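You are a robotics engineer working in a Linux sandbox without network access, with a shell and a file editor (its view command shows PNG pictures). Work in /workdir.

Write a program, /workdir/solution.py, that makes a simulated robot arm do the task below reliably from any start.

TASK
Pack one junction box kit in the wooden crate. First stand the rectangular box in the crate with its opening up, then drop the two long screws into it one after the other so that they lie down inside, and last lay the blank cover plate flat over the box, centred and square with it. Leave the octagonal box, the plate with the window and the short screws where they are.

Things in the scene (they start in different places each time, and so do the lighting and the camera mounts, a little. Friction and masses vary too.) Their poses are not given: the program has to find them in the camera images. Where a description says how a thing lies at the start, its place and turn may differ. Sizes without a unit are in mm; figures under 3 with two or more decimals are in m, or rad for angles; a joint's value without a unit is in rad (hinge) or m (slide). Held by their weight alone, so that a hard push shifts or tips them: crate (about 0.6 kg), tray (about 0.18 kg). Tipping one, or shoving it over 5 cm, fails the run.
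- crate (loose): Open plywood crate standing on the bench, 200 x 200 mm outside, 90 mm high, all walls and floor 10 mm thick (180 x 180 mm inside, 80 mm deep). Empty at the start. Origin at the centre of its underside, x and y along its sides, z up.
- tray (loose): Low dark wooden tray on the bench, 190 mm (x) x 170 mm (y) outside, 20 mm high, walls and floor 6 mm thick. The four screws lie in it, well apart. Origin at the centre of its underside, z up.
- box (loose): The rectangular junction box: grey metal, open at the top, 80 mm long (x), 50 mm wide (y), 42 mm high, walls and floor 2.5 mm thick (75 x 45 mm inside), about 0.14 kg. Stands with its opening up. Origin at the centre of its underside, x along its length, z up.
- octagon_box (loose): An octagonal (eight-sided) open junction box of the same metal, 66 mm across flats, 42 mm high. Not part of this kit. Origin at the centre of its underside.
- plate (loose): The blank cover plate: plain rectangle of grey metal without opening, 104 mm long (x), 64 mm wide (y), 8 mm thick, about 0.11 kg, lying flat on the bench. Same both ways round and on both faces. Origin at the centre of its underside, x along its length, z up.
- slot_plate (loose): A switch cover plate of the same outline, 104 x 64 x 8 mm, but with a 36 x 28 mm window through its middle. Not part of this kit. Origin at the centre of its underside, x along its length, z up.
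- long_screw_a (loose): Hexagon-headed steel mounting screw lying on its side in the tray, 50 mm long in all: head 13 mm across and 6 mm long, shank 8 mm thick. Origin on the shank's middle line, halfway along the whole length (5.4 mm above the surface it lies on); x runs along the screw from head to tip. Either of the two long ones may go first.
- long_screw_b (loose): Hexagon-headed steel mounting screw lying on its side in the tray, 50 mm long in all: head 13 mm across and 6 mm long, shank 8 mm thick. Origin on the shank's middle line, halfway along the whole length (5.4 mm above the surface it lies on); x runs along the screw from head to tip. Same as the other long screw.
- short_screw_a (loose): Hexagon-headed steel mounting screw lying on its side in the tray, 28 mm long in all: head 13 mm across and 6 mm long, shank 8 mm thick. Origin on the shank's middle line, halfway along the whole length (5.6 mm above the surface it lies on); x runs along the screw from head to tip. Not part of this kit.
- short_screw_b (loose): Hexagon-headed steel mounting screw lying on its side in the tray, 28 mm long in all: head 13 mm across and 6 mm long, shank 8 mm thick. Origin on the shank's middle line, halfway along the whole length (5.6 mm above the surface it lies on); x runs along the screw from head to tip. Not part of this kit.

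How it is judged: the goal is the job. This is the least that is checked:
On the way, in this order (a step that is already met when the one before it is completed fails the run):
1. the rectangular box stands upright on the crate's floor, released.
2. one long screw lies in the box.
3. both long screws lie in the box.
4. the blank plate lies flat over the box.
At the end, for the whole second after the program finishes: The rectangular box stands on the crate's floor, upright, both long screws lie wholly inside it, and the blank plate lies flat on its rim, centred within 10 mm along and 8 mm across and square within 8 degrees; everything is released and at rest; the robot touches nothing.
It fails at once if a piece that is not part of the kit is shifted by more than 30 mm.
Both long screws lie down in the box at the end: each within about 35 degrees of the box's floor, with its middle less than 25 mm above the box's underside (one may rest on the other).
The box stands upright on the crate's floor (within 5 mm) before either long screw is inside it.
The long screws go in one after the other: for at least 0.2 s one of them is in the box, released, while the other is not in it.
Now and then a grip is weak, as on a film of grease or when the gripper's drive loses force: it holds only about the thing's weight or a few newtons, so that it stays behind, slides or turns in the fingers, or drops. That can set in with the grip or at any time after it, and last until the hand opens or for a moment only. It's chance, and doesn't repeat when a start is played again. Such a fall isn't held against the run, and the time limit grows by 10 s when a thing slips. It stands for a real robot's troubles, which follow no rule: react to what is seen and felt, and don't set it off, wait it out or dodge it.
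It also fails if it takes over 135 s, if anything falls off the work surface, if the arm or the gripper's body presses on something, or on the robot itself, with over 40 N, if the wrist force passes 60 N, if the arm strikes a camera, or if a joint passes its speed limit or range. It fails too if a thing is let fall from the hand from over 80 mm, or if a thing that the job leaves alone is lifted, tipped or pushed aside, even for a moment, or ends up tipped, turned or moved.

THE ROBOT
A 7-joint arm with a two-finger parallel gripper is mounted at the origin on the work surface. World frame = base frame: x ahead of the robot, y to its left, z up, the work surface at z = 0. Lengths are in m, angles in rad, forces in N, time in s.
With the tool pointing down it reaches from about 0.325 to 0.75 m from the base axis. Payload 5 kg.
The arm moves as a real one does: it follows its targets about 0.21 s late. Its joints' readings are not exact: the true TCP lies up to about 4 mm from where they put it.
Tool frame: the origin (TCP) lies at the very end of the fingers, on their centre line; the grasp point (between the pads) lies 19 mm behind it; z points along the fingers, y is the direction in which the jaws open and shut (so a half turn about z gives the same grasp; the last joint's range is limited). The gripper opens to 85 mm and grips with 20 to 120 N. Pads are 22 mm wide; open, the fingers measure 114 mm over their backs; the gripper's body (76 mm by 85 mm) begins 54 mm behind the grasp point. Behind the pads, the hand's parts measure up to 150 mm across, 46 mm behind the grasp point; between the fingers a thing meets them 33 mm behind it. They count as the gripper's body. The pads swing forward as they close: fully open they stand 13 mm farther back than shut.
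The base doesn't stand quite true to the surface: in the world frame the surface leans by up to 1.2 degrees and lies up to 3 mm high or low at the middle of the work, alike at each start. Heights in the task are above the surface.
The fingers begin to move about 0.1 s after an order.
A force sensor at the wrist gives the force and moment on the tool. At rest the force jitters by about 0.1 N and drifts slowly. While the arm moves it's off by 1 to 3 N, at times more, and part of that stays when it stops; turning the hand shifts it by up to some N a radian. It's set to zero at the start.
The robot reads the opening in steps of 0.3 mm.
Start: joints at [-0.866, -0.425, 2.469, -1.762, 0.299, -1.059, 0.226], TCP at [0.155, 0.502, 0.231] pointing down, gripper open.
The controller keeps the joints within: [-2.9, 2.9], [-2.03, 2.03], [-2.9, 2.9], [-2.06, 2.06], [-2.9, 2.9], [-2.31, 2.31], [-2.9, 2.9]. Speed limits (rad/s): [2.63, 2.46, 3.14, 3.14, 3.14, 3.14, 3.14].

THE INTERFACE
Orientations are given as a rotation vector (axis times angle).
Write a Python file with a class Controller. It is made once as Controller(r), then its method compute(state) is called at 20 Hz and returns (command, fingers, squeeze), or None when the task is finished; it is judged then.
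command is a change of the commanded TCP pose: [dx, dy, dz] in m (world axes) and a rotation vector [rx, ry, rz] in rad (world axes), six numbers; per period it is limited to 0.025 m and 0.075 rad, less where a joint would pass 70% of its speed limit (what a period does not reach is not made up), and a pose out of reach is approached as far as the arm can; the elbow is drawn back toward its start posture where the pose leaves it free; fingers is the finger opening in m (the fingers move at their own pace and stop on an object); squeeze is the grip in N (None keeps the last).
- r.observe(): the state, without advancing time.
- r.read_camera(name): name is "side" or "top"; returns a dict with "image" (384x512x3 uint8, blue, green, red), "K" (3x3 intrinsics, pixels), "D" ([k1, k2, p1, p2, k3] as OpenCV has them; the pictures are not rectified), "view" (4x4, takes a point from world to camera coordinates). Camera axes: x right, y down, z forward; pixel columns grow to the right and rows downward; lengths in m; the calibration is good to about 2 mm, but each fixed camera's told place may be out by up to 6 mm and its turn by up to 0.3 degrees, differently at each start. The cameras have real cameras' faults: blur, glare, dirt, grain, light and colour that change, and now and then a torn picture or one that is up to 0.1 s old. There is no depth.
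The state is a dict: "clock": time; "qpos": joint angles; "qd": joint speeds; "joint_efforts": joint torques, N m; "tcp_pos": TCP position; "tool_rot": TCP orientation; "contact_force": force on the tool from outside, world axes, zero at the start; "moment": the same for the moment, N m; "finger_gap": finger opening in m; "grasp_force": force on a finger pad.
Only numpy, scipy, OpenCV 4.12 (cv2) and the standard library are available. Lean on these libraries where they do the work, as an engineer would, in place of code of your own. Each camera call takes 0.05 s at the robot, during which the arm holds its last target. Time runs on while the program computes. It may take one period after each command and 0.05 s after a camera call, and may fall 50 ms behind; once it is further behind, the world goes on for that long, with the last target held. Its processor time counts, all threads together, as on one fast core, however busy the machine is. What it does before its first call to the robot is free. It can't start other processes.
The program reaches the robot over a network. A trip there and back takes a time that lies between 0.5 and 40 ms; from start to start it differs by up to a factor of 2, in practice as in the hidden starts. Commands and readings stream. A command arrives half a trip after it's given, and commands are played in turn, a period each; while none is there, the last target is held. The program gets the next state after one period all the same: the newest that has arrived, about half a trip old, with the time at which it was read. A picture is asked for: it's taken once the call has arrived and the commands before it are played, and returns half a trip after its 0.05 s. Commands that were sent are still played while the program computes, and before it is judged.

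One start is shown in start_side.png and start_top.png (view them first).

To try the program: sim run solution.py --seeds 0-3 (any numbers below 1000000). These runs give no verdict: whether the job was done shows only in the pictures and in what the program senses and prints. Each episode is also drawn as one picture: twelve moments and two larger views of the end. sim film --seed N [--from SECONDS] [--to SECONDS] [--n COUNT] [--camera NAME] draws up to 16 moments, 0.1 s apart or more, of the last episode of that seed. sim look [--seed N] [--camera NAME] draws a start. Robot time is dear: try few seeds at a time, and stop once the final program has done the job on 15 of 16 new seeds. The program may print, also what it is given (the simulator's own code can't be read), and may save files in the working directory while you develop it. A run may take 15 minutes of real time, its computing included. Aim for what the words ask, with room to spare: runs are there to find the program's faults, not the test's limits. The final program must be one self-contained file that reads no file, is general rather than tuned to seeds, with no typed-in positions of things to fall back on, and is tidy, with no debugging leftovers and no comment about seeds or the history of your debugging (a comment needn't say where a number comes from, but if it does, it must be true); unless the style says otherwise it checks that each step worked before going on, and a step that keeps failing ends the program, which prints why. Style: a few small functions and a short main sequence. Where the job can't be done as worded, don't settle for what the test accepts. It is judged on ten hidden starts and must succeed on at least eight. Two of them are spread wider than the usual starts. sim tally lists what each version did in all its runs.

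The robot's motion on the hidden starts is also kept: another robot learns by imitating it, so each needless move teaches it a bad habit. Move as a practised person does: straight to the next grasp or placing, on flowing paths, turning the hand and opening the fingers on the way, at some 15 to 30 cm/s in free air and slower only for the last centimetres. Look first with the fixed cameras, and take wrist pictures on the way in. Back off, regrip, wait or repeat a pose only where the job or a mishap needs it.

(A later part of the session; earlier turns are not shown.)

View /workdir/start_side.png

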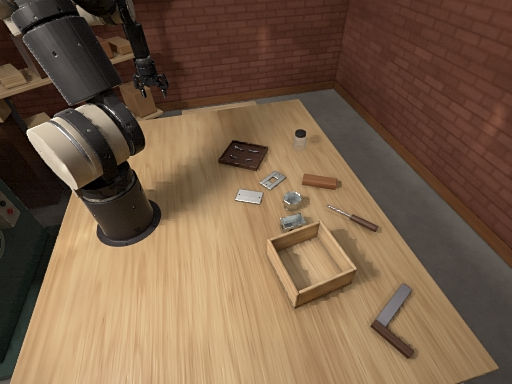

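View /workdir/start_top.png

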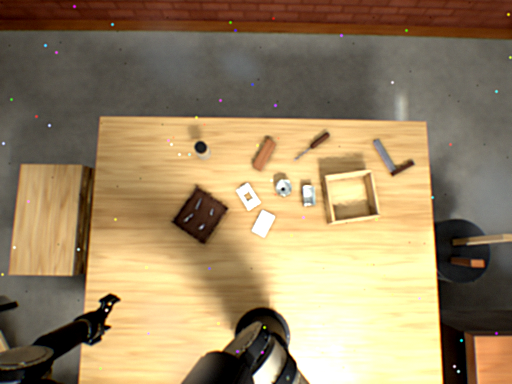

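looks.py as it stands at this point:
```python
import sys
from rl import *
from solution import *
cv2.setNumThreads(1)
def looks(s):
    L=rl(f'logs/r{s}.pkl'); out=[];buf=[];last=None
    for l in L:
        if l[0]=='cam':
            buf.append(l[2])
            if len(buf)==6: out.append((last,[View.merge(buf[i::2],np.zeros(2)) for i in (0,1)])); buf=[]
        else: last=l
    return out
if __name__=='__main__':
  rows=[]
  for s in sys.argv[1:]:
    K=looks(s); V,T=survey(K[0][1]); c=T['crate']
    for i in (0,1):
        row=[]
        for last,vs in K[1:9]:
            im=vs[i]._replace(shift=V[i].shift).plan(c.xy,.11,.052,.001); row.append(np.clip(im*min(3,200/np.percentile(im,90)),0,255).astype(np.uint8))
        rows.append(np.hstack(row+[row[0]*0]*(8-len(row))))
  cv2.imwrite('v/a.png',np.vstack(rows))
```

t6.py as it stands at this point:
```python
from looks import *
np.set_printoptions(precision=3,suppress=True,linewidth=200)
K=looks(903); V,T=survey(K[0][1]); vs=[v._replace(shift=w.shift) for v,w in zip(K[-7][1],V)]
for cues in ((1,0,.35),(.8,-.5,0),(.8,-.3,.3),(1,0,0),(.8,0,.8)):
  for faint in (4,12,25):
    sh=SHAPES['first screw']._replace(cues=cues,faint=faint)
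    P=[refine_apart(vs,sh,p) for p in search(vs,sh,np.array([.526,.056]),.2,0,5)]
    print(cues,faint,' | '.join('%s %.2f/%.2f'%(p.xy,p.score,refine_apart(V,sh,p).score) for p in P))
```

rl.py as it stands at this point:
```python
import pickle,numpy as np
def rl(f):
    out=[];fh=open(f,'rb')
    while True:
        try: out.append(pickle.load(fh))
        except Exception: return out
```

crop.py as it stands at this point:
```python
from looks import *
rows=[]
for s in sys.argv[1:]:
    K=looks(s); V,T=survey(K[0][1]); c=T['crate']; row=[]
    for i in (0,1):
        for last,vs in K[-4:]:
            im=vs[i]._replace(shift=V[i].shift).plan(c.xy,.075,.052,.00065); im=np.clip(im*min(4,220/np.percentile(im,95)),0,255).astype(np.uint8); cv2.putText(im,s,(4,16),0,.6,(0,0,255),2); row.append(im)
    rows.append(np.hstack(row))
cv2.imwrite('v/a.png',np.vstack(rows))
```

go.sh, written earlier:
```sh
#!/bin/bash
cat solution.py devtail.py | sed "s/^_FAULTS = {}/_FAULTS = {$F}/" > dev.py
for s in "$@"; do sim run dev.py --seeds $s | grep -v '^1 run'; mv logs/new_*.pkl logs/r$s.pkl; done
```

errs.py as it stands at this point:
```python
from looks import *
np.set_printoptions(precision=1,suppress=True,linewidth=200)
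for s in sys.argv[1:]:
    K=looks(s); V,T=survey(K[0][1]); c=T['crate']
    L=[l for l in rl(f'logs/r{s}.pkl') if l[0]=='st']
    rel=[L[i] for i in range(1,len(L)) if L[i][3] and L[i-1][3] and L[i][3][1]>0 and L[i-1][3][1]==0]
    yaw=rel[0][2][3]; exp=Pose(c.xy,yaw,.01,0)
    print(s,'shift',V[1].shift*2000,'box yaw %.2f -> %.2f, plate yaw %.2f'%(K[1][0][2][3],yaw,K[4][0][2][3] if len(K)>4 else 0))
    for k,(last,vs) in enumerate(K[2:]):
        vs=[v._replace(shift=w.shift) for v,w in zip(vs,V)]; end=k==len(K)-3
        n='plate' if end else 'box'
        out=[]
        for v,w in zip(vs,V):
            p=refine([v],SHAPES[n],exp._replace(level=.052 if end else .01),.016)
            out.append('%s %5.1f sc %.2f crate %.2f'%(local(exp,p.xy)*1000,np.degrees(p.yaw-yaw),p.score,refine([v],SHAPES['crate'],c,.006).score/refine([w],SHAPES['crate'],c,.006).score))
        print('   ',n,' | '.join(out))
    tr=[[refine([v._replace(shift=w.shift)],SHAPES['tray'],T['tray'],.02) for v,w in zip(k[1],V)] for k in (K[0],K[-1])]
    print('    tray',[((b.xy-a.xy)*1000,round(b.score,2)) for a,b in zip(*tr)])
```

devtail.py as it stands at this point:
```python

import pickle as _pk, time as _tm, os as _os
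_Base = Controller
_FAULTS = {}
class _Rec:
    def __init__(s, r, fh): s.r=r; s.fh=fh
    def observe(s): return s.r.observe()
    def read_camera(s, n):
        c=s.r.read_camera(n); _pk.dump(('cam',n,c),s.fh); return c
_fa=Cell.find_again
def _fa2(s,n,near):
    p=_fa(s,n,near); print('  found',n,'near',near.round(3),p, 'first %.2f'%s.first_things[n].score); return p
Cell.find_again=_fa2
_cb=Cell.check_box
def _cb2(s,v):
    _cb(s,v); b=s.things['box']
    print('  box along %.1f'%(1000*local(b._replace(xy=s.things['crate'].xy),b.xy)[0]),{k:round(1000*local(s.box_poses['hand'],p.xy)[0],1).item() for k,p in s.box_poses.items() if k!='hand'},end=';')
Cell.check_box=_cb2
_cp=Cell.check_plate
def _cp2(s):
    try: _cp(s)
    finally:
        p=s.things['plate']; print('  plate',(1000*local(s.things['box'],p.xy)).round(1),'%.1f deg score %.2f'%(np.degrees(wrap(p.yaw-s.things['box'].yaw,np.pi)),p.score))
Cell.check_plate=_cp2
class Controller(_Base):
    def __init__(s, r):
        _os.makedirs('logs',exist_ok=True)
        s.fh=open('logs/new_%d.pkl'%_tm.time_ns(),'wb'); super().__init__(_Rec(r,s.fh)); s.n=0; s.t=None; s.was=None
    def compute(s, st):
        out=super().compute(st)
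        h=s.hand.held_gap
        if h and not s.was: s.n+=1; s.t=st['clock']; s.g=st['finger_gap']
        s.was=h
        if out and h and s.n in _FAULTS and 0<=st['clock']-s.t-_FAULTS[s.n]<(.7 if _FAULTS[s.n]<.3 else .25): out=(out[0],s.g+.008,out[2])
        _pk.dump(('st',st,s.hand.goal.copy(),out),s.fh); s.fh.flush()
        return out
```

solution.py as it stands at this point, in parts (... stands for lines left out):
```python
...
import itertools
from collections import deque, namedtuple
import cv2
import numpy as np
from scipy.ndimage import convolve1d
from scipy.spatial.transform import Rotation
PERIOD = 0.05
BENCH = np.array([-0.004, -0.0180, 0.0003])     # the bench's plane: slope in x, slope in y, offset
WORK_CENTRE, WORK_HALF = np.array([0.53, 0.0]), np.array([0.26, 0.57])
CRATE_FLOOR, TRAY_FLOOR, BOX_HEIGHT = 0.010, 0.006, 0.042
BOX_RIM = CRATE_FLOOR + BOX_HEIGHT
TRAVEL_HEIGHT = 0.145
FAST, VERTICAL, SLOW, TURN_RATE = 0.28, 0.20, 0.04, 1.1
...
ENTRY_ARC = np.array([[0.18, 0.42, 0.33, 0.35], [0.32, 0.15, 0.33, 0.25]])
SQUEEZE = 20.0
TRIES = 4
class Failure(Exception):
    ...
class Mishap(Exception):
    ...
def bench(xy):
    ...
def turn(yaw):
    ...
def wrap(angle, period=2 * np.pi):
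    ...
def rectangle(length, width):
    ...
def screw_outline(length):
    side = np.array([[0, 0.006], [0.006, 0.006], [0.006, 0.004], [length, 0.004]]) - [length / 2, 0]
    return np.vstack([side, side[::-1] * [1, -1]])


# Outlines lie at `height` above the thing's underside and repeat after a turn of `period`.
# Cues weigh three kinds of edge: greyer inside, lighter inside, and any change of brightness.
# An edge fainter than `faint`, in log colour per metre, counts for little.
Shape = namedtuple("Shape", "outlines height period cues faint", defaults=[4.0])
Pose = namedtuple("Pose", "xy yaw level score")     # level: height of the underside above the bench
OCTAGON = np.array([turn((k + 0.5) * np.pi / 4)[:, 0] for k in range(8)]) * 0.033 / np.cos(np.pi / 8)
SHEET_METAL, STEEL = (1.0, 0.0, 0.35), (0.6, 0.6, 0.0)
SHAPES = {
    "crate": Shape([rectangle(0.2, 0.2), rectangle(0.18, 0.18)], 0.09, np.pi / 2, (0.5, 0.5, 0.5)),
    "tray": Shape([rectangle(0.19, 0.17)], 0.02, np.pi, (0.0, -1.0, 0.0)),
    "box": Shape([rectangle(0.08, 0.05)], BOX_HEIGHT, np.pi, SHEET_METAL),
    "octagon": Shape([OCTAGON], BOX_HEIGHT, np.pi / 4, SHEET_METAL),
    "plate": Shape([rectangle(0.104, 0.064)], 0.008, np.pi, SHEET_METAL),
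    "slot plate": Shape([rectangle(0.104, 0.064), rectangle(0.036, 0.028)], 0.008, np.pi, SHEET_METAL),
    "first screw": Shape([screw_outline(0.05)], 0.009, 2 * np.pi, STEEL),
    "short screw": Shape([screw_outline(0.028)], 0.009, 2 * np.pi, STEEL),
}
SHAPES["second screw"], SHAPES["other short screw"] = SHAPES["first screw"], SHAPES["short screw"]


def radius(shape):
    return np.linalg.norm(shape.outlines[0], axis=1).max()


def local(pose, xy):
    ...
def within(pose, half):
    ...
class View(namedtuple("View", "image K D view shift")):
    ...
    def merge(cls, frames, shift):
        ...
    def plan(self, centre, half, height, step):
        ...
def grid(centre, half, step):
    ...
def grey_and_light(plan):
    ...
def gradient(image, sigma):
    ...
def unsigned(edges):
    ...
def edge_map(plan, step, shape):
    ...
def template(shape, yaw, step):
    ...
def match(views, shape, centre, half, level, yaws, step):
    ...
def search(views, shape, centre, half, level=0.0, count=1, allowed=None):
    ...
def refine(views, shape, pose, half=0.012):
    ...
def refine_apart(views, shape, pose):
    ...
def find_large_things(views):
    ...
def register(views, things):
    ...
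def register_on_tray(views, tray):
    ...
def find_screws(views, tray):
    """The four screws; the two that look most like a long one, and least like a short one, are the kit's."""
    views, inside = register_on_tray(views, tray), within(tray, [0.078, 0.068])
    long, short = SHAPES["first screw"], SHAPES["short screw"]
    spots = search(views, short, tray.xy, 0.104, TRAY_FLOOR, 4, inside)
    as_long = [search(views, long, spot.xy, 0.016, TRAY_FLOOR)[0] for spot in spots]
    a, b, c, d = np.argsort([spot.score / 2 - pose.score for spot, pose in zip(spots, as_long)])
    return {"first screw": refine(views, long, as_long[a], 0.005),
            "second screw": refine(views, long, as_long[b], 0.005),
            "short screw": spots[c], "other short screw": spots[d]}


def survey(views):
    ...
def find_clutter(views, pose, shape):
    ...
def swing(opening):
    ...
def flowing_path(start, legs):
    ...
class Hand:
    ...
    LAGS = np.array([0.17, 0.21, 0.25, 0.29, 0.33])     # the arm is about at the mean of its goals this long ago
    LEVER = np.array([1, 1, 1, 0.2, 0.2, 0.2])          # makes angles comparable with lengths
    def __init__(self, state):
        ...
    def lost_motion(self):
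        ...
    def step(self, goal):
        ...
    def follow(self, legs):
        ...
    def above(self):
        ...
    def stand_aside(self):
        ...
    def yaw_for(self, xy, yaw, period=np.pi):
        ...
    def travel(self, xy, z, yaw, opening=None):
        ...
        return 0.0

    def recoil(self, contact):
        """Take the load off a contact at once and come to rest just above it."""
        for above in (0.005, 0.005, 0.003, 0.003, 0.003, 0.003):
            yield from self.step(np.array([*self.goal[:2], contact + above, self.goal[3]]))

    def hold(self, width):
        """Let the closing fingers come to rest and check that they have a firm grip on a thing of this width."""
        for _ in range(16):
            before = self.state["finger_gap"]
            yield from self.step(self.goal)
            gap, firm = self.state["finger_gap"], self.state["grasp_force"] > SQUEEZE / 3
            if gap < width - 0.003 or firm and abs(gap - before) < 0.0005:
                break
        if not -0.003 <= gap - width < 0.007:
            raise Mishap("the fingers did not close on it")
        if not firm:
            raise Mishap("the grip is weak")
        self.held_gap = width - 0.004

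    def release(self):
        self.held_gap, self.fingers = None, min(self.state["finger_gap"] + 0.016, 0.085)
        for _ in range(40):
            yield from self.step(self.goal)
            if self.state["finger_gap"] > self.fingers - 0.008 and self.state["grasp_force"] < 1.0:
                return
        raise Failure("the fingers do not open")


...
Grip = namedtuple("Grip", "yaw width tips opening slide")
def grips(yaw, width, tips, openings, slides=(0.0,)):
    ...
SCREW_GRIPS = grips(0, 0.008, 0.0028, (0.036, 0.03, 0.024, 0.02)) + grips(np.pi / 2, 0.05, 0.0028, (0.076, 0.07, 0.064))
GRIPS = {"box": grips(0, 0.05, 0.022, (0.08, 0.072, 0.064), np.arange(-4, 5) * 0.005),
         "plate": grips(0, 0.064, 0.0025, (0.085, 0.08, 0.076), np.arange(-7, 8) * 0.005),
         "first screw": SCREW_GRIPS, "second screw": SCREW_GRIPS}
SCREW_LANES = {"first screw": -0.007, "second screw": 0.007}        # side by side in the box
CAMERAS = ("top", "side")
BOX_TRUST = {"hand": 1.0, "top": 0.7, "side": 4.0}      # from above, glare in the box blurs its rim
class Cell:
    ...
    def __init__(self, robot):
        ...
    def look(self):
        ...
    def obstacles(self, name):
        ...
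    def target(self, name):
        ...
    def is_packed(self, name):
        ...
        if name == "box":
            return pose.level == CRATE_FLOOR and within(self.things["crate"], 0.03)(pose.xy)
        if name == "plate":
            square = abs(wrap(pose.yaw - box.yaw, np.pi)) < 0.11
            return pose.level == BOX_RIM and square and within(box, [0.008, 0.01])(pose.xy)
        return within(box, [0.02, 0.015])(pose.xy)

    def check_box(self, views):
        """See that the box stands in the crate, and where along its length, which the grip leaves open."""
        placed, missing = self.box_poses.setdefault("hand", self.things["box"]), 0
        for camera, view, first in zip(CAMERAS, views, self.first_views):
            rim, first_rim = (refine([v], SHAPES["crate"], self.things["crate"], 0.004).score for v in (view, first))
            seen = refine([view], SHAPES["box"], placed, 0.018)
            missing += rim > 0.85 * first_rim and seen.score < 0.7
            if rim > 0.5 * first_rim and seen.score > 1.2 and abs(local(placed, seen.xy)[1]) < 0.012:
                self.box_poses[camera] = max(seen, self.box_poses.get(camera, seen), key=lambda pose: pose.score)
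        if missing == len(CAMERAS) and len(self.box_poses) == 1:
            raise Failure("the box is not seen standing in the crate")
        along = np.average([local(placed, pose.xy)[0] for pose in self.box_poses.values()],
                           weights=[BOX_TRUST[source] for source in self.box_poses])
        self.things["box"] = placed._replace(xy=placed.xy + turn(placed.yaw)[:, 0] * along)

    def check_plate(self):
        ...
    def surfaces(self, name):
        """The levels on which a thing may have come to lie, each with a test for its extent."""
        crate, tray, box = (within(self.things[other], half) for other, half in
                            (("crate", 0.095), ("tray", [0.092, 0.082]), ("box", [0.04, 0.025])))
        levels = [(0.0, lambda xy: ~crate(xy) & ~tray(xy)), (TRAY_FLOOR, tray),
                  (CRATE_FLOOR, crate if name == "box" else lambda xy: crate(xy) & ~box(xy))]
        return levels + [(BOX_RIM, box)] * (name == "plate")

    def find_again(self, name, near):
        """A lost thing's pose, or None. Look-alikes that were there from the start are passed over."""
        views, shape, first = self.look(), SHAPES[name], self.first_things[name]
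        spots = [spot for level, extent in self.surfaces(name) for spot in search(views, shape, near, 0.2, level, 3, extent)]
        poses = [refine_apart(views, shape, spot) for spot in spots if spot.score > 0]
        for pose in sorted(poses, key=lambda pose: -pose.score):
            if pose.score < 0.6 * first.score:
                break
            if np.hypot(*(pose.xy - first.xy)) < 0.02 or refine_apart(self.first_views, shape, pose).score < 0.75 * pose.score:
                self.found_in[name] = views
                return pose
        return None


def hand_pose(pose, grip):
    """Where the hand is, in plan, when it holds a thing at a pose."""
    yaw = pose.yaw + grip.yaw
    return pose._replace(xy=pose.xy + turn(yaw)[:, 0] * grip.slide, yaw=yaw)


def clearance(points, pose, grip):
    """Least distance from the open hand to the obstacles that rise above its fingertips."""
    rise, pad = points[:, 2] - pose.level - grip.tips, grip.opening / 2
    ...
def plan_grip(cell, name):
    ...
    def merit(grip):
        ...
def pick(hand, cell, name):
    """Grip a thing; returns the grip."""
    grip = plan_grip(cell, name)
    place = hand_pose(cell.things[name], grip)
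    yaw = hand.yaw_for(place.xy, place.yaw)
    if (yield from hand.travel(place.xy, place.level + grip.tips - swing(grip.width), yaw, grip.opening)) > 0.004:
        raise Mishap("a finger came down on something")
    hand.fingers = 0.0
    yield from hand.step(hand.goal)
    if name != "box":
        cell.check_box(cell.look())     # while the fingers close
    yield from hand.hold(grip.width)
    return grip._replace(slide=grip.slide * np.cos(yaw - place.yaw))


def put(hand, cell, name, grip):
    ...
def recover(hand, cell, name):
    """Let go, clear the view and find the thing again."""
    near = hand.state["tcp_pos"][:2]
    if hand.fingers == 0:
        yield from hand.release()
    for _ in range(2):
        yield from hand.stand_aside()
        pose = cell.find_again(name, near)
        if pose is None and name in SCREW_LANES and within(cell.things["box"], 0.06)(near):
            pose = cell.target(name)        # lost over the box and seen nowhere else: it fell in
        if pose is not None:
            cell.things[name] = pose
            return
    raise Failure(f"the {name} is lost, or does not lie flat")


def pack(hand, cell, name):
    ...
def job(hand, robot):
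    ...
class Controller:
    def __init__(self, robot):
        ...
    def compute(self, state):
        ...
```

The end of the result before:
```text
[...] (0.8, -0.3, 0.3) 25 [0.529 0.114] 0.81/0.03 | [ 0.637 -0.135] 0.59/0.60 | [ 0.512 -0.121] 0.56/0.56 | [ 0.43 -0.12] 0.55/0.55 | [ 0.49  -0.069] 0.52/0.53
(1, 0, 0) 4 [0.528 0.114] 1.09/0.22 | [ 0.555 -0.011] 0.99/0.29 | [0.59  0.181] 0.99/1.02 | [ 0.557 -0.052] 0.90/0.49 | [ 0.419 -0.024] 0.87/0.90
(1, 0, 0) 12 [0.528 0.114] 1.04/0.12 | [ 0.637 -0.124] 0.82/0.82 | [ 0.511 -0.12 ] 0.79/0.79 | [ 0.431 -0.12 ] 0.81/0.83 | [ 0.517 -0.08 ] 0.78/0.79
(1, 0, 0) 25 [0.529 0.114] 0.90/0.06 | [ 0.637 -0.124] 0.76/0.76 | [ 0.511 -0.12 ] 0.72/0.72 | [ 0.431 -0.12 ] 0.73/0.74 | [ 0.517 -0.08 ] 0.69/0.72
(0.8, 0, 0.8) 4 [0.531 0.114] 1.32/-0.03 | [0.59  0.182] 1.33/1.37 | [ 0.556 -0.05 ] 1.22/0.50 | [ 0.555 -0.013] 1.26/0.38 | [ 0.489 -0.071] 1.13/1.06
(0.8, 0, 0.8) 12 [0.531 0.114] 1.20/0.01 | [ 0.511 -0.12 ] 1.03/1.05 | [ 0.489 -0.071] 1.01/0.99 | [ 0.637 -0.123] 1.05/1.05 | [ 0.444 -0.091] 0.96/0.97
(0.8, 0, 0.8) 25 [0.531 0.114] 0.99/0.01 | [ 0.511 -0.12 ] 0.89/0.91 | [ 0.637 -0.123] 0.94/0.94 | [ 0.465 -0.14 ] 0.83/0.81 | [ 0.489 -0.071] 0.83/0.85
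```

```bash
cd /workdir && python - <<'E'
s=open('solution.py').read()
def rep(a,b):
    global s
    assert s.count(a)==1,(a,s.count(a))
    s=s.replace(a,b)
a=s.index('    def find_again'); b=s.index('def hand_pose')
s=s[:a]+'''    def find_again(self, name, near):
        """A lost thing's pose, or None. Look-alikes that were there from the start are passed over."""
        views, first, found = self.look(), self.first_things[name], []
        for level, extent in self.surfaces(name):
            shape = SHAPES[name]._replace(faint=15.0)
            if name in SCREW_LANES and level != TRAY_FLOOR:
                shape = shape._replace(cues=STEEL_ON_WOOD)
            for spot in search(views, shape, near, 0.2, level, 5, extent):
                if spot.score > 0.25:
                    pose = refine_apart(views, shape, spot)
                    stayed = np.hypot(*(pose.xy - first.xy)) < 0.02
                    if stayed or refine_apart(self.first_views, shape, pose).score < 0.7 * pose.score:
                        found.append(pose)
        self.found_in[name] = views
        return max((pose for pose in found if pose.score > 0.45 * first.score), key=lambda pose: pose.score, default=None)


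'''+s[b:]
rep('SHEET_METAL, STEEL = (1.0, 0.0, 0.35), (0.6, 0.6, 0.0)','SHEET_METAL, STEEL_IN_TRAY, STEEL_ON_WOOD = (1.0, 0.0, 0.35), (0.6, 0.6, 0.0), (0.8, -0.3, 0.3)')
s=s.replace('2 * np.pi, STEEL)','2 * np.pi, STEEL_IN_TRAY)')
open('solution.py','w').write(s)
E
cat > t6.py <<'E'
# offline: list the candidates of find_again for a logged look
from looks import *
import solution, time
np.set_printoptions(precision=3,suppress=True,linewidth=200)
def cands(s,k,name,near=None,boxin=True):
    K=looks(s); c=Cell.__new__(Cell); c.first_views,c.first_things=survey(K[0][1]); c.things=dict(c.first_things); c.found_in={}
    if name!='box':
        L=[l for l in rl(f'logs/r{s}.pkl') if l[0]=='st']; cr=c.things['crate']
        yaw=next(l[2][3] for l in L if np.hypot(*(l[2][:2]-cr.xy))<.03 and l[2][2]<.05); c.things['box']=Pose(cr.xy,yaw,.01,1)
    c.look=lambda:[v._replace(shift=w.shift) for v,w in zip(K[k][1],c.first_views)]
    near=c.things[near].xy if isinstance(near,str) else np.array(near)
    log=[]; ra=refine_apart
    def spy(v,sh,p): r=ra(v,sh,p); log.append((v is c.first_views,r)); return r
    solution.refine_apart=spy; t=time.process_time(); r=c.find_again(name,near); t=time.process_time()-t; solution.refine_apart=ra
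    out=[]
    for f,p in log:
        if f: out[-1][1]=p.score
        else: out.append([p,-1])
    print(s,k,name,'thr %.2f'%(.45*c.first_things[name].score),'%.1fs'%t,'->',r and (r.xy,r.level,round(r.score,2)),' | '.join('%s %.3f %.2f/%.2f'%(p.xy,p.level,p.score,b) for p,b in sorted(out,key=lambda o:-o[0].score) if b<.7*p.score)[:200])
if __name__=='__main__':
    cands(903,-7,'second screw',[.526,.056]); cands(903,-7,'second screw','tray'); cands(903,-7,'second screw','crate')
    for s in (0,1,2,4,5,17):
        cands(s,-1,'second screw','tray'); cands(s,2 if s in(0,1,4,5) else 1,'second screw','crate');  cands(s,-1,'plate','crate'); cands(s,2,'box','crate')
E
python t6.py
```

```text
903 -7 second screw thr 0.53 0.9s -> (array([0.529, 0.114]), 0.0, np.float32(0.94)) [0.529 0.114] 0.000 0.94/0.04
903 -7 second screw thr 0.53 1.1s -> (array([0.444, 0.578]), 0.0, np.float32(0.65)) [0.444 0.578] 0.000 0.65/0.09 | [0.349 0.394] 0.000 0.58/0.08 | [0.403 0.537] 0.000 0.52/0.10 | [0.371 0.336] 0.000 0.51/0.27
903 -7 second screw thr 0.53 1.2s -> (array([ 0.482, -0.368]), 0.01, np.float32(0.68)) [ 0.482 -0.368] 0.010 0.68/0.38 | [ 0.536 -0.331] 0.010 0.55/0.07
0 -1 second screw thr 0.52 1.1s -> (array([ 0.676, -0.237]), 0.0, np.float32(0.77)) [ 0.676 -0.237] 0.000 0.77/0.52
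0 2 second screw thr 0.52 1.3s -> (array([0.393, 0.464]), 0.01, np.float32(0.57)) [0.393 0.464] 0.010 0.57/0.40 | [0.449 0.518] 0.010 0.38/0.16 | [0.357 0.413] 0.010 0.38/0.10
0 -1 plate thr 0.92 1.8s -> (array([0.433, 0.426]), 0.052000000000000005, np.float32(1.41)) [0.433 0.426] 0.052 1.41/0.43 | [0.441 0.492] 0.010 0.82/0.24 | [0.442 0.455] 0.052 0.79/0.13 | [0.47  0.524] 0.000 0.53/0.13 | [0.357 0.234] 0.000 0.50/0.25 | [0.353 0.275] 0.000 0.50/0.24
0 2 box thr 0.70 1.0s -> (array([0.438, 0.429]), 0.01, np.float32(1.32)) [0.438 0.429] 0.010 1.32/0.49 | [0.36  0.466] 0.010 0.63/0.35 | [0.446 0.465] 0.010 0.49/0.18 | [0.41 0.4 ] 0.010 0.42/0.26 | [0.309 0.489] 0.000 0.42/0.27
1 -1 second screw thr 0.46 1.1s -> (array([0.579, 0.399]), 0.006, np.float32(0.78)) [0.579 0.399] 0.006 0.78/0.41 | [0.622 0.529] 0.000 0.59/0.18 | [0.577 0.36 ] 0.006 0.58/0.21 | [0.581 0.442] 0.006 0.57/0.37
1 2 second screw thr 0.46 1.3s -> (array([ 0.548, -0.409]), 0.01, np.float32(0.52)) [ 0.548 -0.409] 0.010 0.52/0.01
1 -1 plate thr 0.79 2.0s -> (array([ 0.528, -0.387]), 0.052000000000000005, np.float32(1.59)) [ 0.528 -0.387] 0.052 1.59/0.18 | [ 0.489 -0.399] 0.052 0.86/0.27 | [ 0.53  -0.368] 0.010 0.73/0.11 | [ 0.557 -0.407] 0.010 0.67/0.43 | [ 0.556 -0.362] 0.010 0.51/0.29 | [ 0.412 -0.571] 0.000 0.50/0.1
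1 2 box thr 0.60 1.1s -> (array([ 0.528, -0.387]), 0.01, np.float32(1.35)) [ 0.528 -0.387] 0.010 1.35/0.18 | [ 0.566 -0.373] 0.010 0.60/0.26 | [ 0.498 -0.402] 0.010 0.53/0.19
2 -1 second screw thr 0.69 1.1s -> None [ 0.495 -0.323] 0.006 0.56/-1.00
2 1 second screw thr 0.69 1.3s -> None 
2 -1 plate thr 0.83 2.3s -> (array([0.504, 0.433]), 0.052000000000000005, np.float32(1.19)) [0.504 0.433] 0.052 1.19/0.30 | [0.511 0.497] 0.010 0.68/0.12 | [0.442 0.252] 0.000 0.59/0.18 | [0.514 0.521] 0.000 0.53/0.07 | [0.498 0.461] 0.052 0.51/0.30 | [0.32  0.493] 0.000 0.49/0.24 | [0.476 0
2 2 box thr 0.67 1.2s -> (array([0.506, 0.431]), 0.01, np.float32(1.23)) [0.506 0.431] 0.010 1.23/0.36 | [0.514 0.469] 0.010 0.61/0.11 | [0.474 0.472] 0.010 0.47/0.28 | [0.652 0.271] 0.000 0.39/0.06
4 -1 second screw thr 0.57 1.1s -> None 
4 2 second screw thr 0.57 1.3s -> (array([0.629, 0.192]), 0.01, np.float32(0.69)) [0.629 0.192] 0.010 0.69/0.39 | [0.592 0.251] 0.010 0.65/0.42 | [0.36  0.318] 0.000 0.62/0.17 | [0.359 0.24 ] 0.000 0.61/0.37 | [0.444 0.23 ] 0.000 0.60/0.41 | [0.501 0.201] 0.010 0.48/0.11
4 -1 plate thr 0.86 1.8s -> None [0.541 0.221] 0.052 0.78/0.37 | [0.545 0.337] 0.000 0.49/0.12
4 2 box thr 0.63 1.4s -> (array([0.54 , 0.223]), 0.01, np.float32(0.89)) [0.54  0.223] 0.010 0.89/0.27 | [0.42  0.424] 0.000 0.64/0.29 | [0.368 0.267] 0.000 0.49/0.18
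5 -1 second screw thr 0.58 1.1s -> None [0.5  0.28] 0.006 0.40/0.17
5 2 second screw thr 0.58 1.3s -> None [ 0.479 -0.273] 0.010 0.52/0.16 | [ 0.449 -0.317] 0.010 0.49/0.04
5 -1 plate thr 0.87 1.8s -> (array([ 0.454, -0.281]), 0.052000000000000005, np.float32(1.08)) [ 0.454 -0.281] 0.052 1.08/0.26 | [ 0.459 -0.246] 0.010 0.53/0.22 | [ 0.286 -0.36 ] 0.000 0.47/0.24 | [ 0.552 -0.455] 0.000 0.45/0.16 | [ 0.503 -0.456] 0.000 0.45/0.24 | [ 0.422 -0.273] 0.010 0.45/0.1
5 2 box thr 0.68 1.1s -> (array([ 0.454, -0.278]), 0.01, np.float32(1.61)) [ 0.454 -0.278] 0.010 1.61/0.34 | [ 0.448 -0.32 ] 0.010 0.75/0.44 | [ 0.46  -0.244] 0.010 0.73/0.28
17 -1 second screw thr 0.56 1.1s -> None 
17 1 second screw thr 0.56 1.3s -> None [0.402 0.45 ] 0.000 0.53/0.31 | [0.547 0.394] 0.010 0.47/0.09
17 -1 plate thr 0.80 1.9s -> (array([0.53 , 0.372]), 0.052000000000000005, np.float32(1.06)) [0.53  0.372] 0.052 1.06/0.49 | [0.524 0.469] 0.000 0.63/0.02 | [0.538 0.434] 0.010 0.61/0.22 | [0.544 0.163] 0.000 0.49/0.28 | [0.56  0.394] 0.010 0.45/0.24 | [0.675 0.515] 0.000 0.30/0.16
17 2 box thr 0.64 1.0s -> (array([0.534, 0.368]), 0.01, np.float32(0.78)) [0.534 0.368] 0.010 0.78/0.25 | [0.543 0.296] 0.010 0.51/0.33 | [0.548 0.195] 0.000 0.40/0.22
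```

```bash
cd /workdir && python - <<'E'
s=open('solution.py').read()
def rep(a,b):
    global s
    assert s.count(a)==1,(a,s.count(a))
    s=s.replace(a,b)
rep('''        if pose is None and name in SCREW_LANES and within(cell.things["box"], 0.06)(near):
            pose = cell.target(name)        # lost over the box and seen nowhere else: it fell in
''','''        if name in SCREW_LANES and within(cell.things["box"], 0.05)(near) and (pose is None or pose.score < 0.8):
            print(f"The {name} was lost over the box and is seen nowhere else: it fell in.")
            pose = cell.target(name)
''')
open('solution.py','w').write(s)
E
F="1:0.9,3:1.9,5:3.2,6:0.9" ./go.sh 6; sim tally | tail -2
```

```text
seed 6: ran (32.44 s, 3.72 s of it while the program computed)
  peaks (forces smoothed over 0.04 s; joint_speed as a share of its limit): {'wrist_N': 21.66, 'joint_speed': 0.39}
  printed:
    The box: it slipped from the fingers.
      found box near [0.527 0.195] Pose(xy=array([0.52411568, 0.13539472]), yaw=np.float64(0.21073085351743415), level=0.0, score=np.float32(1.2018392)) first 1.30
      box along -0.0 {'top': -0.1};The first screw: it slipped from the fingers.
      found first screw near [0.587 0.101] None first 1.50
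      found first screw near [0.587 0.101] None first 1.50
    Stopped: the first screw is lost, or does not lie flat.
seed 6 drawn, picture: /workdir/pics/film_48_6.png
version 14, dev.py: 1 runs, on seeds 6; peak wrist force 22 N, highest fall 108 mm, largest shift of a thing to be left alone 2 mm
The program as it stands hasn't run.
```

```bash
cd /workdir && cp logs/r6.pkl logs/r906.pkl; cat > w.py <<'E'
from looks import *
s,k,x,y=int(sys.argv[1]),int(sys.argv[2]),*map(float,sys.argv[3:5])
K=looks(s); V,T=survey(K[0][1]); row=[]
for i in (0,1):
  row.append([])
  for last,vs in (K[0],K[k]):
    im=vs[i]._replace(shift=V[i].shift).plan(np.array([x,y]),.22,.006,.0008); row[i].append(np.clip(im*min(4,220/np.percentile(im,95)),0,255).astype(np.uint8))
cv2.imwrite('v/a.png',np.vstack([np.hstack(r) for r in row]))
E
python w.py 906 -2 .587 .101; python -c "
from t6 import *
cands(906,-2,'first screw',[.587,.101])"
```

View /workdir/v/a.png

```text
906 -2 first screw thr 0.67 0.9s -> None [0.585 0.077] 0.000 0.59/0.13
```

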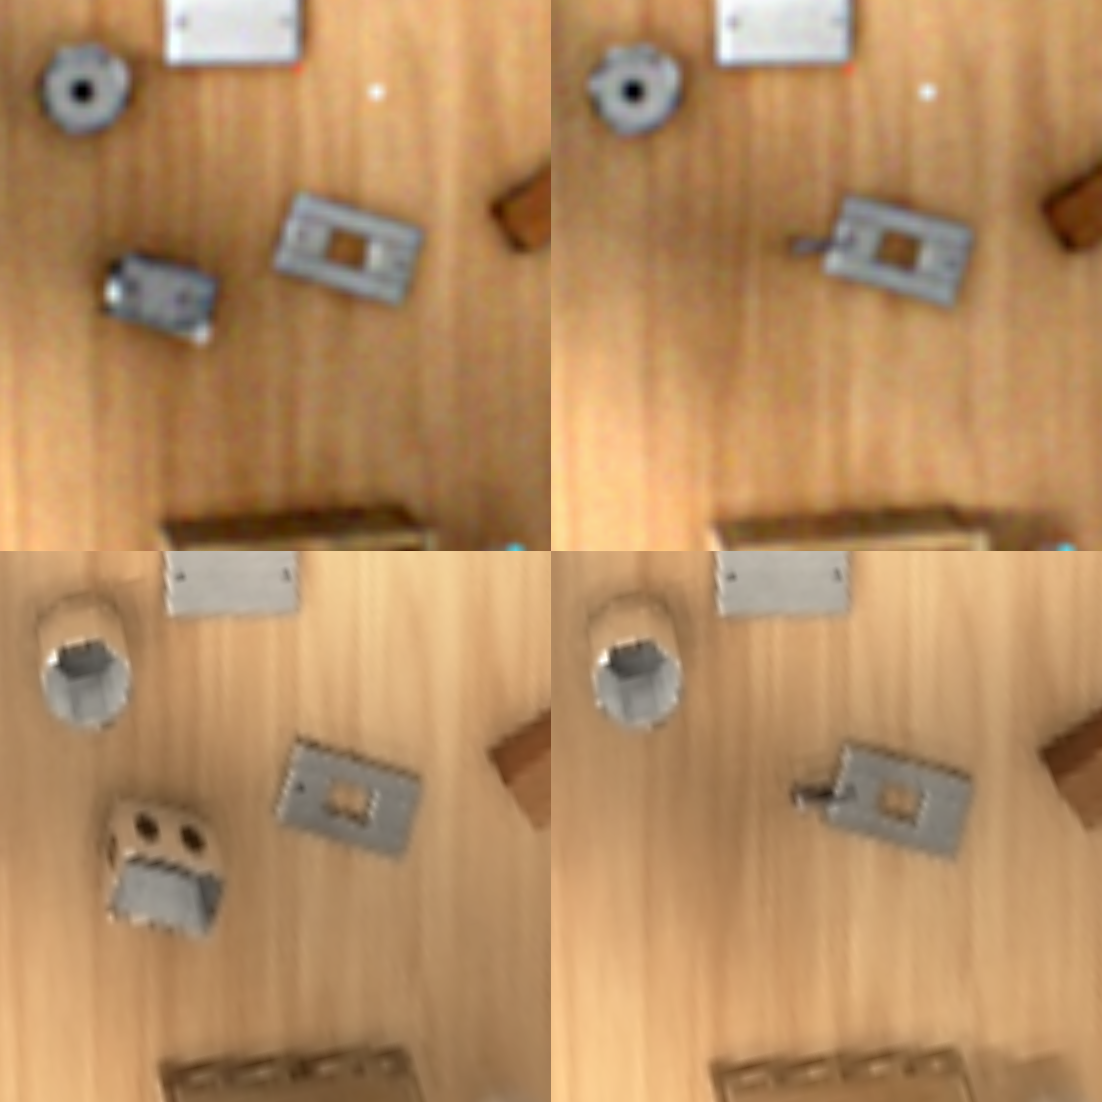

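```bash
cd /workdir && python - <<'E'
s=open('solution.py').read()
def rep(a,b):
    global s
    assert s.count(a)==1,(a,s.count(a))
    s=s.replace(a,b)
rep('''        self.found_in[name] = views
        return max((pose for pose in found if pose.score > 0.45 * first.score), key=lambda pose: pose.score, default=None)
''','''        self.found_in[name] = views
        best = max(found, key=lambda pose: pose.score, default=None)
        if best is None or best.score < 0.38 * first.score:
            return None
        return self.settle_screw(best) if name in SCREW_LANES else best

    def settle_screw(self, screw):
        """Raise a screw's level if it has come to rest on a plate, wholly or with one end."""
        line = screw.xy + np.outer([-0.02, 0, 0.02], turn(screw.yaw)[:, 0])
        on_plate = any(within(self.things[name], [0.052, 0.032])(line).any() for name in ("plate", "slot plate"))
        return screw._replace(level=SHAPES["plate"].height) if on_plate else screw
''')
open('solution.py','w').write(s)
E
F="1:1.9,3:3.3,4:1.0" ./go.sh 6;  F="1:2.3,3:0.8,5:3.3,7:2.0" ./go.sh 7; sim tally | tail -3
```

```text
seed 6: ran (55.54 s, 4.59 s of it while the program computed)
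  peaks (forces smoothed over 0.04 s; joint_speed as a share of its limit): {'wrist_N': 21.73, 'joint_speed': 0.47}
  printed:
    The box: it slipped from the fingers.
      found box near [0.597 0.39 ] Pose(xy=array([0.62028842, 0.37606727]), yaw=np.float64(2.9645930961911517), level=0.01, score=np.float32(1.1988673)) first 1.30
      box along -22.8 {'top': 1.4};  box along -22.8 {'top': 1.4};The second screw: it slipped from the fingers.
      found second screw near [0.619 0.366] Pose(xy=array([0.55942219, 0.31153029]), yaw=np.float64(6.153470516194894), level=0.01, score=np.float32(0.49589533)) first 1.30
    The second screw was lost over the box and is seen nowhere else: it fell in.
      box along -22.8 {'top': 1.4};The plate: it slipped from the fingers.
      found plate near [ 0.562 -0.035] Pose(xy=array([ 0.55439546, -0.08871522]), yaw=np.float64(-0.09826826731206276), level=0.0, score=np.float32(1.6816367)) first 1.88
      box along -22.8 {'top': 1.4};  plate [1.  0.2] -1.9 deg score 1.39
seed 6 drawn, picture: /workdir/pics/film_49_6.png
seed 7: ran (77.04 s, 7.38 s of it while the program computed)
  peaks (forces smoothed over 0.04 s; joint_speed as a share of its limit): {'wrist_N': 23.58, 'joint_speed': 0.47}
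  printed:
    The box: it slipped from the fingers.
      found box near [ 0.414 -0.374] Pose(xy=array([ 0.40698885, -0.34281559]), yaw=np.float64(1.6648566984049644), level=0.01, score=np.float32(1.4382112)) first 1.32
      box along -0.5 {'top': -3.3, 'side': -0.2};The first screw: the grip is weak.
      found first screw near [0.492 0.276] Pose(xy=array([0.49342644, 0.27701753]), yaw=np.float64(3.109420311710926), level=0.006, score=np.float32(1.095478)) first 1.21
      box along -0.5 {'top': -3.3, 'side': -0.2};The first screw: the grip is weak.
      found first screw near [0.493 0.277] Pose(xy=array([0.49480468, 0.27925243]), yaw=np.float64(6.108280883363089), level=0.006, score=np.float32(1.2683046)) first 1.21
      box along -0.5 {'top': -3.3, 'side': -0.2};The first screw: it slipped from the fingers.
      found first screw near [0.49  0.244] Pose(xy=array([0.49803374, 0.26081733]), yaw=np.float64(6.062747382099582), level=0.006, score=np.float32(1.2724359)) first 1.21
      box along -0.5 {'top': -3.3, 'side': -0.2};  box along -0.5 {'top': -3.3, 'side': -0.2};The second screw: it slipped from the fingers.
      found second screw near [ 0.415 -0.38 ] Pose(xy=array([ 0.38162307, -0.27850029]), yaw=np.float64(3.677561162858322), level=0.0, score=np.float32(0.75913775)) first 1.18
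    The second screw was lost over the box and is seen nowhere else: it fell in.
      box along -0.5 {'top': -3.3, 'side': -0.2};  plate [-0.2  1. ] 0.0 deg score 2.21
seed 7 drawn, picture: /workdir/pics/film_50_7.png
version 15, dev.py: 1 runs, on seeds 6; peak wrist force 22 N, highest fall 97 mm, largest shift of a thing to be left alone 0 mm
version 16, dev.py: 1 runs, on seeds 7; peak wrist force 24 N, highest fall 65 mm, largest shift of a thing to be left alone 0 mm
The program as it stands hasn't run.
```

```bash
cd /workdir && cp logs/r7.pkl logs/r907.pkl; python - <<'E'
from rl import *
L=[l for l in rl(f'logs/r7.pkl') if l[0]=='st']
for i in range(1,len(L)):
    if L[i][3] and L[i][3][1]==0 and L[i-1][3][1]>0:
        print('%.1f '%L[i][1]['clock'],' | '.join('%.2f %.1f F%.1f z%.0f'%(l[1]['clock']-L[i][1]['clock'],l[1]['finger_gap']*1000,l[1]['grasp_force'],l[1]['contact_force'][2]) for l in L[i:i+20:2]))
E
python crop.py 6 7
```

View /workdir/v/a.png

```text
6.4  0.00 79.9 F0.0 z0 | 0.10 79.9 F0.0 z0 | 0.20 68.7 F0.0 z0 | 0.30 54.3 F0.0 z1 | 0.40 49.9 F20.0 z3 | 0.50 49.9 F20.6 z7 | 0.60 49.9 F20.3 z1 | 0.70 49.9 F20.8 z-2 | 0.80 49.9 F20.8 z-2 | 0.90 49.9 F20.8 z-2
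9.3  0.00 58.0 F0.0 z-0 | 0.10 58.0 F0.0 z0 | 0.20 45.8 F0.0 z1 | 0.30 31.0 F0.0 z0 | 0.40 41.8 F0.0 z-1 | 0.50 56.6 F0.0 z-1 | 0.60 61.7 F0.0 z0 | 0.70 61.7 F0.0 z-0 | 0.80 61.7 F0.0 z-0 | 0.90 61.7 F0.0 z-1
15.8  0.00 79.9 F0.0 z-0 | 0.10 79.9 F0.0 z0 | 0.20 68.7 F0.0 z0 | 0.30 54.3 F0.0 z-0 | 0.40 49.5 F21.0 z24 | 0.50 49.5 F21.0 z23 | 0.60 49.5 F20.4 z17 | 0.70 49.5 F21.1 z-2 | 0.80 49.5 F21.1 z-3 | 0.90 49.5 F21.2 z-3
23.3  0.00 30.0 F0.0 z-0 | 0.63 7.8 F0.8 z-0 | 0.73 8.1 F0.6 z-0 | 0.83 8.1 F0.6 z-0 | 0.93 8.1 F0.6 z-0 | 1.03 8.1 F0.6 z-0 | 1.13 8.1 F0.6 z-0 | 1.23 8.1 F0.6 z-0 | 1.33 8.1 F0.6 z-0 | 1.43 8.1 F0.6 z-0
31.5  0.00 30.0 F0.0 z0 | 0.66 7.8 F0.8 z0 | 0.76 7.8 F0.8 z0 | 0.86 7.8 F0.9 z0 | 0.96 7.8 F1.0 z0 | 1.06 7.8 F1.0 z-0 | 1.16 7.8 F1.0 z0 | 1.26 7.8 F1.0 z0 | 1.36 7.8 F1.0 z0 | 1.46 7.8 F1.0 z0
39.6  0.00 30.0 F0.0 z-0 | 0.63 6.7 F21.9 z1 | 0.73 6.7 F22.0 z2 | 0.83 6.7 F22.0 z3 | 0.93 6.7 F21.8 z-0 | 1.03 6.7 F21.8 z-1 | 1.13 6.7 F21.8 z-1 | 1.23 6.7 F21.8 z-2 | 1.33 6.7 F21.8 z-2 | 1.43 6.7 F21.8 z-1
41.3  0.00 14.8 F0.0 z1 | 0.10 14.8 F0.0 z-0 | 0.20 2.7 F0.0 z-1 | 0.30 0.0 F0.0 z-1 | 0.40 12.1 F0.0 z-0 | 0.50 18.5 F0.0 z0 | 0.60 18.5 F0.0 z-0 | 0.70 18.5 F0.0 z-1 | 0.80 18.5 F0.0 z0 | 0.90 18.5 F0.0 z-0
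47.2  0.00 23.9 F0.0 z0 | 0.65 6.7 F22.5 z2 | 0.75 6.7 F22.6 z2 | 0.85 6.7 F22.5 z1 | 0.95 6.7 F22.4 z-0 | 1.05 6.7 F22.4 z-1 | 1.15 6.7 F22.4 z-1 | 1.25 6.7 F22.4 z-1 | 1.35 6.7 F22.4 z0 | 1.45 6.7 F22.4 z-2
57.1  0.00 30.0 F0.0 z0 | 0.63 6.7 F22.0 z5 | 0.73 6.7 F22.2 z7 | 0.83 6.7 F22.5 z9 | 0.93 6.7 F21.6 z0 | 1.03 6.7 F21.6 z-1 | 1.13 6.7 F21.6 z-1 | 1.23 6.7 F21.6 z-2 | 1.33 6.7 F21.6 z-1 | 1.43 6.7 F21.6 z1
61.3  0.00 14.8 F0.0 z0 | 0.10 14.8 F0.0 z1 | 0.20 2.7 F0.0 z-0 | 0.30 0.0 F0.0 z0 | 0.40 12.1 F0.0 z-1 | 0.50 18.5 F0.0 z-0 | 0.60 18.5 F0.0 z0 | 0.70 18.5 F0.0 z-0 | 0.80 18.5 F0.0 z-1 | 0.90 18.5 F0.0 z-1
69.7  0.00 84.9 F0.0 z0 | 0.63 63.4 F20.6 z5 | 0.73 63.4 F21.1 z3 | 0.83 63.4 F21.5 z2 | 0.93 63.0 F22.3 z-2 | 1.03 63.0 F22.3 z-1 | 1.13 63.0 F22.3 z-2 | 1.23 63.0 F22.3 z-2 | 1.33 63.0 F22.3 z-2 | 1.43 63.0 F22.3 z-2
```

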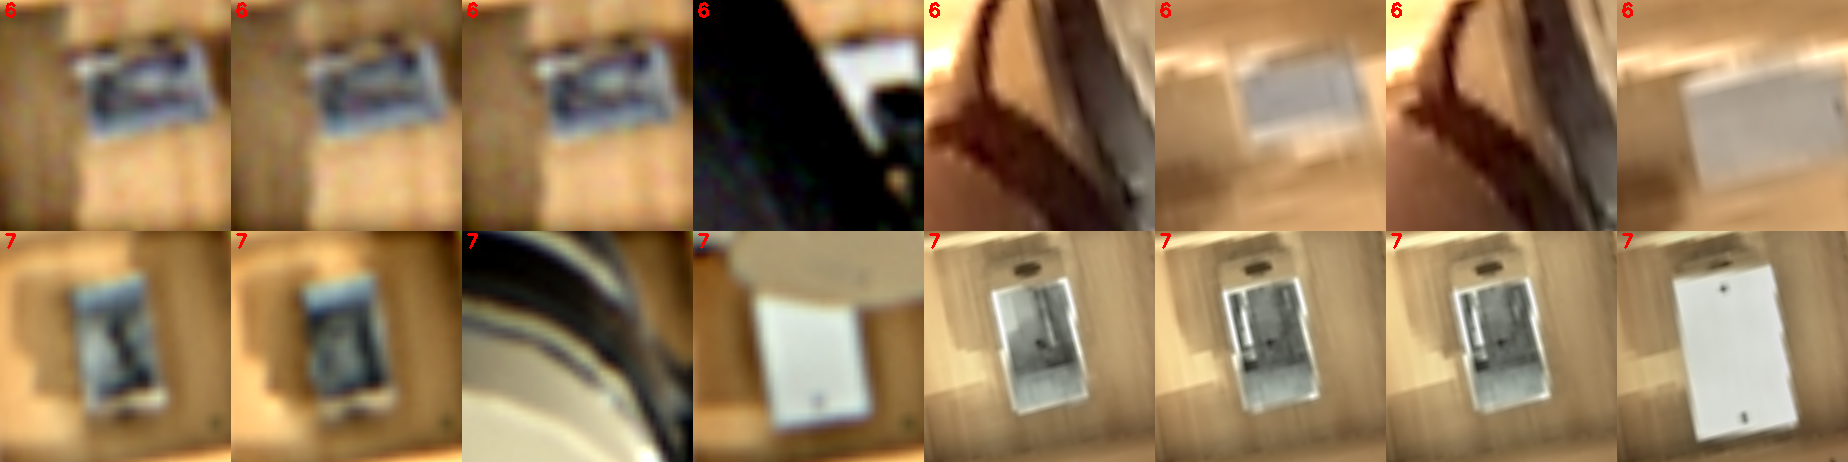

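```bash
cd /workdir && python - <<'E'
s=open('solution.py').read()
def rep(a,b):
    global s
    assert s.count(a)==1,(a,s.count(a))
    s=s.replace(a,b)
a=s.index('    def hold(self'); b=s.index('    def release')
s=s[:a]+'''    def close_on(self, width):
        """Close the fingers on a thing of this width; returns whether the grip is firm."""
        self.fingers = 0.0
        for _ in range(16):
            before = self.state["finger_gap"]
            yield from self.step(self.goal)
            gap, force = self.state["finger_gap"], self.state["grasp_force"]
            if gap < width - 0.003 or force > SQUEEZE / 3 and abs(gap - before) < 0.0005:
                break
        if not -0.003 <= gap - width < 0.007:
            raise Mishap("the fingers did not close on it")
        self.held_gap = width - 0.004
        return force > SQUEEZE / 3

'''+s[b:]
rep('''    hand.fingers = 0.0
    yield from hand.step(hand.goal)
    if name != "box":
        cell.check_box(cell.look())     # while the fingers close
    yield from hand.hold(grip.width)
    return grip._replace(slide=grip.slide * np.cos(yaw - place.yaw))
''','''    if name != "box" and "side" not in cell.box_poses:      # look into the crate while the fingers close
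        hand.fingers = 0.0
        yield from hand.step(hand.goal)
        cell.check_box()
    for _ in range(TRIES):
        if (yield from hand.close_on(grip.width)):
            return grip._replace(slide=grip.slide * np.cos(yaw - place.yaw))
        print(f"The {name}: the grip is weak, gripping again.")
        yield from hand.release()
    raise Failure(f"the grip on the {name} stays weak")
''')
rep('def check_box(self, views):','def check_box(self):')
rep('''        for camera, view, first in zip(CAMERAS, views, self.first_views):
            rim, first_rim = (refine([v], SHAPES["crate"], self.things["crate"], 0.004).score for v in (view, first))
''','''        crate = self.things["crate"]
        for camera, view, first in zip(CAMERAS, self.look(), self.first_views):
            # The crate's rim fades from the picture as far as the arm is in the way.
            rim, first_rim = (match([v], SHAPES["crate"], crate.xy, 0.006, 0, [crate.yaw], 0.003).max() for v in (view, first))
''')
rep('TRIES = 4','TRIES = 5')
open('solution.py','w').write(s)
E
sed -i 's/def _cb2(s,v):/def _cb2(s):/; s/_cb(s,v);/_cb(s);/' devtail.py
python - <<'E'
from looks import *
import time
for s in (0,1,2,4,5,17):
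    K=looks(s); c=Cell.__new__(Cell); c.first_views,c.first_things=survey(K[0][1]); c.things=dict(c.first_things); cr=c.things['crate']
    L=[l for l in rl(f'logs/r{s}.pkl') if l[0]=='st']
    yaw=next(l[2][3] for l in L if np.hypot(*(l[2][:2]-cr.xy))<.03 and l[2][2]<.05); c.things['box']=Pose(cr.xy,yaw,.01,1); c.box_poses={}
    for k in K[-4:-1]:
        vs=[v._replace(shift=w.shift) for v,w in zip(k[1],c.first_views)]; c.look=lambda:vs
        t=time.process_time(); c.check_box(); t=time.process_time()-t
        print(s,'%.3f'%t,['%.2f'%(match([v],SHAPES["crate"],cr.xy,.006,0,[cr.yaw],.003).max()/match([w],SHAPES["crate"],cr.xy,.006,0,[cr.yaw],.003).max()) for v,w in zip(vs,c.first_views)],{k:round(1000*local(c.box_poses['hand'],p.xy)[0],1).item() for k,p in c.box_poses.items()})
E
python - <<'E'
from rl import *
L=[l for l in rl('logs/r17.pkl') if l[0]=='st']
t=np.array([l[1]['clock'] for l in L]); p=np.array([l[1]['tcp_pos'] for l in L]); v=np.linalg.norm(np.diff(p,axis=0),axis=1)/np.diff(t)
import cv2
im=np.full((400,1800,3),255,np.uint8)
for y,c in ((v,(0,0,200)),(p[1:,2],(200,0,0)),(np.array([l[1]['finger_gap'] for l in L])[1:],(0,150,0))):
    cv2.polylines(im,[np.c_[t[1:]*43,380-y*1000].astype(np.int32)],False,c)
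for k in range(42): cv2.line(im,(k*43,385),(k*43,400),0)
cv2.imwrite('v/a.png',im)
E
```

View /workdir/v/a.png

```text
0 0.097 ['1.01', '0.64'] {'hand': 0.0, 'top': 2.7, 'side': 5.3}
0 0.088 ['1.01', '0.48'] {'hand': 0.0, 'top': 2.7, 'side': 5.3}
0 0.087 ['1.00', '0.28'] {'hand': 0.0, 'top': 2.7, 'side': 5.3}
1 0.096 ['1.02', '1.13'] {'hand': 0.0, 'top': -0.0, 'side': 1.0}
1 0.093 ['1.03', '1.13'] {'hand': 0.0, 'top': -0.0, 'side': 1.0}
1 0.091 ['0.35', '0.91'] {'hand': 0.0, 'top': -0.0, 'side': 1.0}
2 0.086 ['1.01', '0.18'] {'hand': 0.0, 'top': -4.2}
2 0.086 ['1.00', '0.73'] {'hand': 0.0, 'top': -4.2, 'side': 6.9}
2 0.087 ['1.00', '0.54'] {'hand': 0.0, 'top': -4.2, 'side': 6.9}
4 0.089 ['1.12', '0.22'] {'hand': 0.0, 'top': -1.4}
4 0.090 ['1.13', '0.13'] {'hand': 0.0, 'top': -1.4}
4 0.091 ['0.84', '0.31'] {'hand': 0.0, 'top': -1.4}
5 0.090 ['0.91', '0.87'] {'hand': 0.0, 'top': 0.1, 'side': 1.4}
5 0.092 ['0.97', '0.91'] {'hand': 0.0, 'top': 0.1, 'side': 1.4}
5 0.091 ['0.64', '0.89'] {'hand': 0.0, 'top': 0.1, 'side': 1.4}
17 0.088 ['0.98', '0.87'] {'hand': 0.0, 'top': 1.1, 'side': -1.6}
17 0.088 ['1.00', '0.48'] {'hand': 0.0, 'top': 1.0, 'side': -1.6}
17 0.090 ['0.92', '1.00'] {'hand': 0.0, 'top': 1.0, 'side': -1.6}
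```

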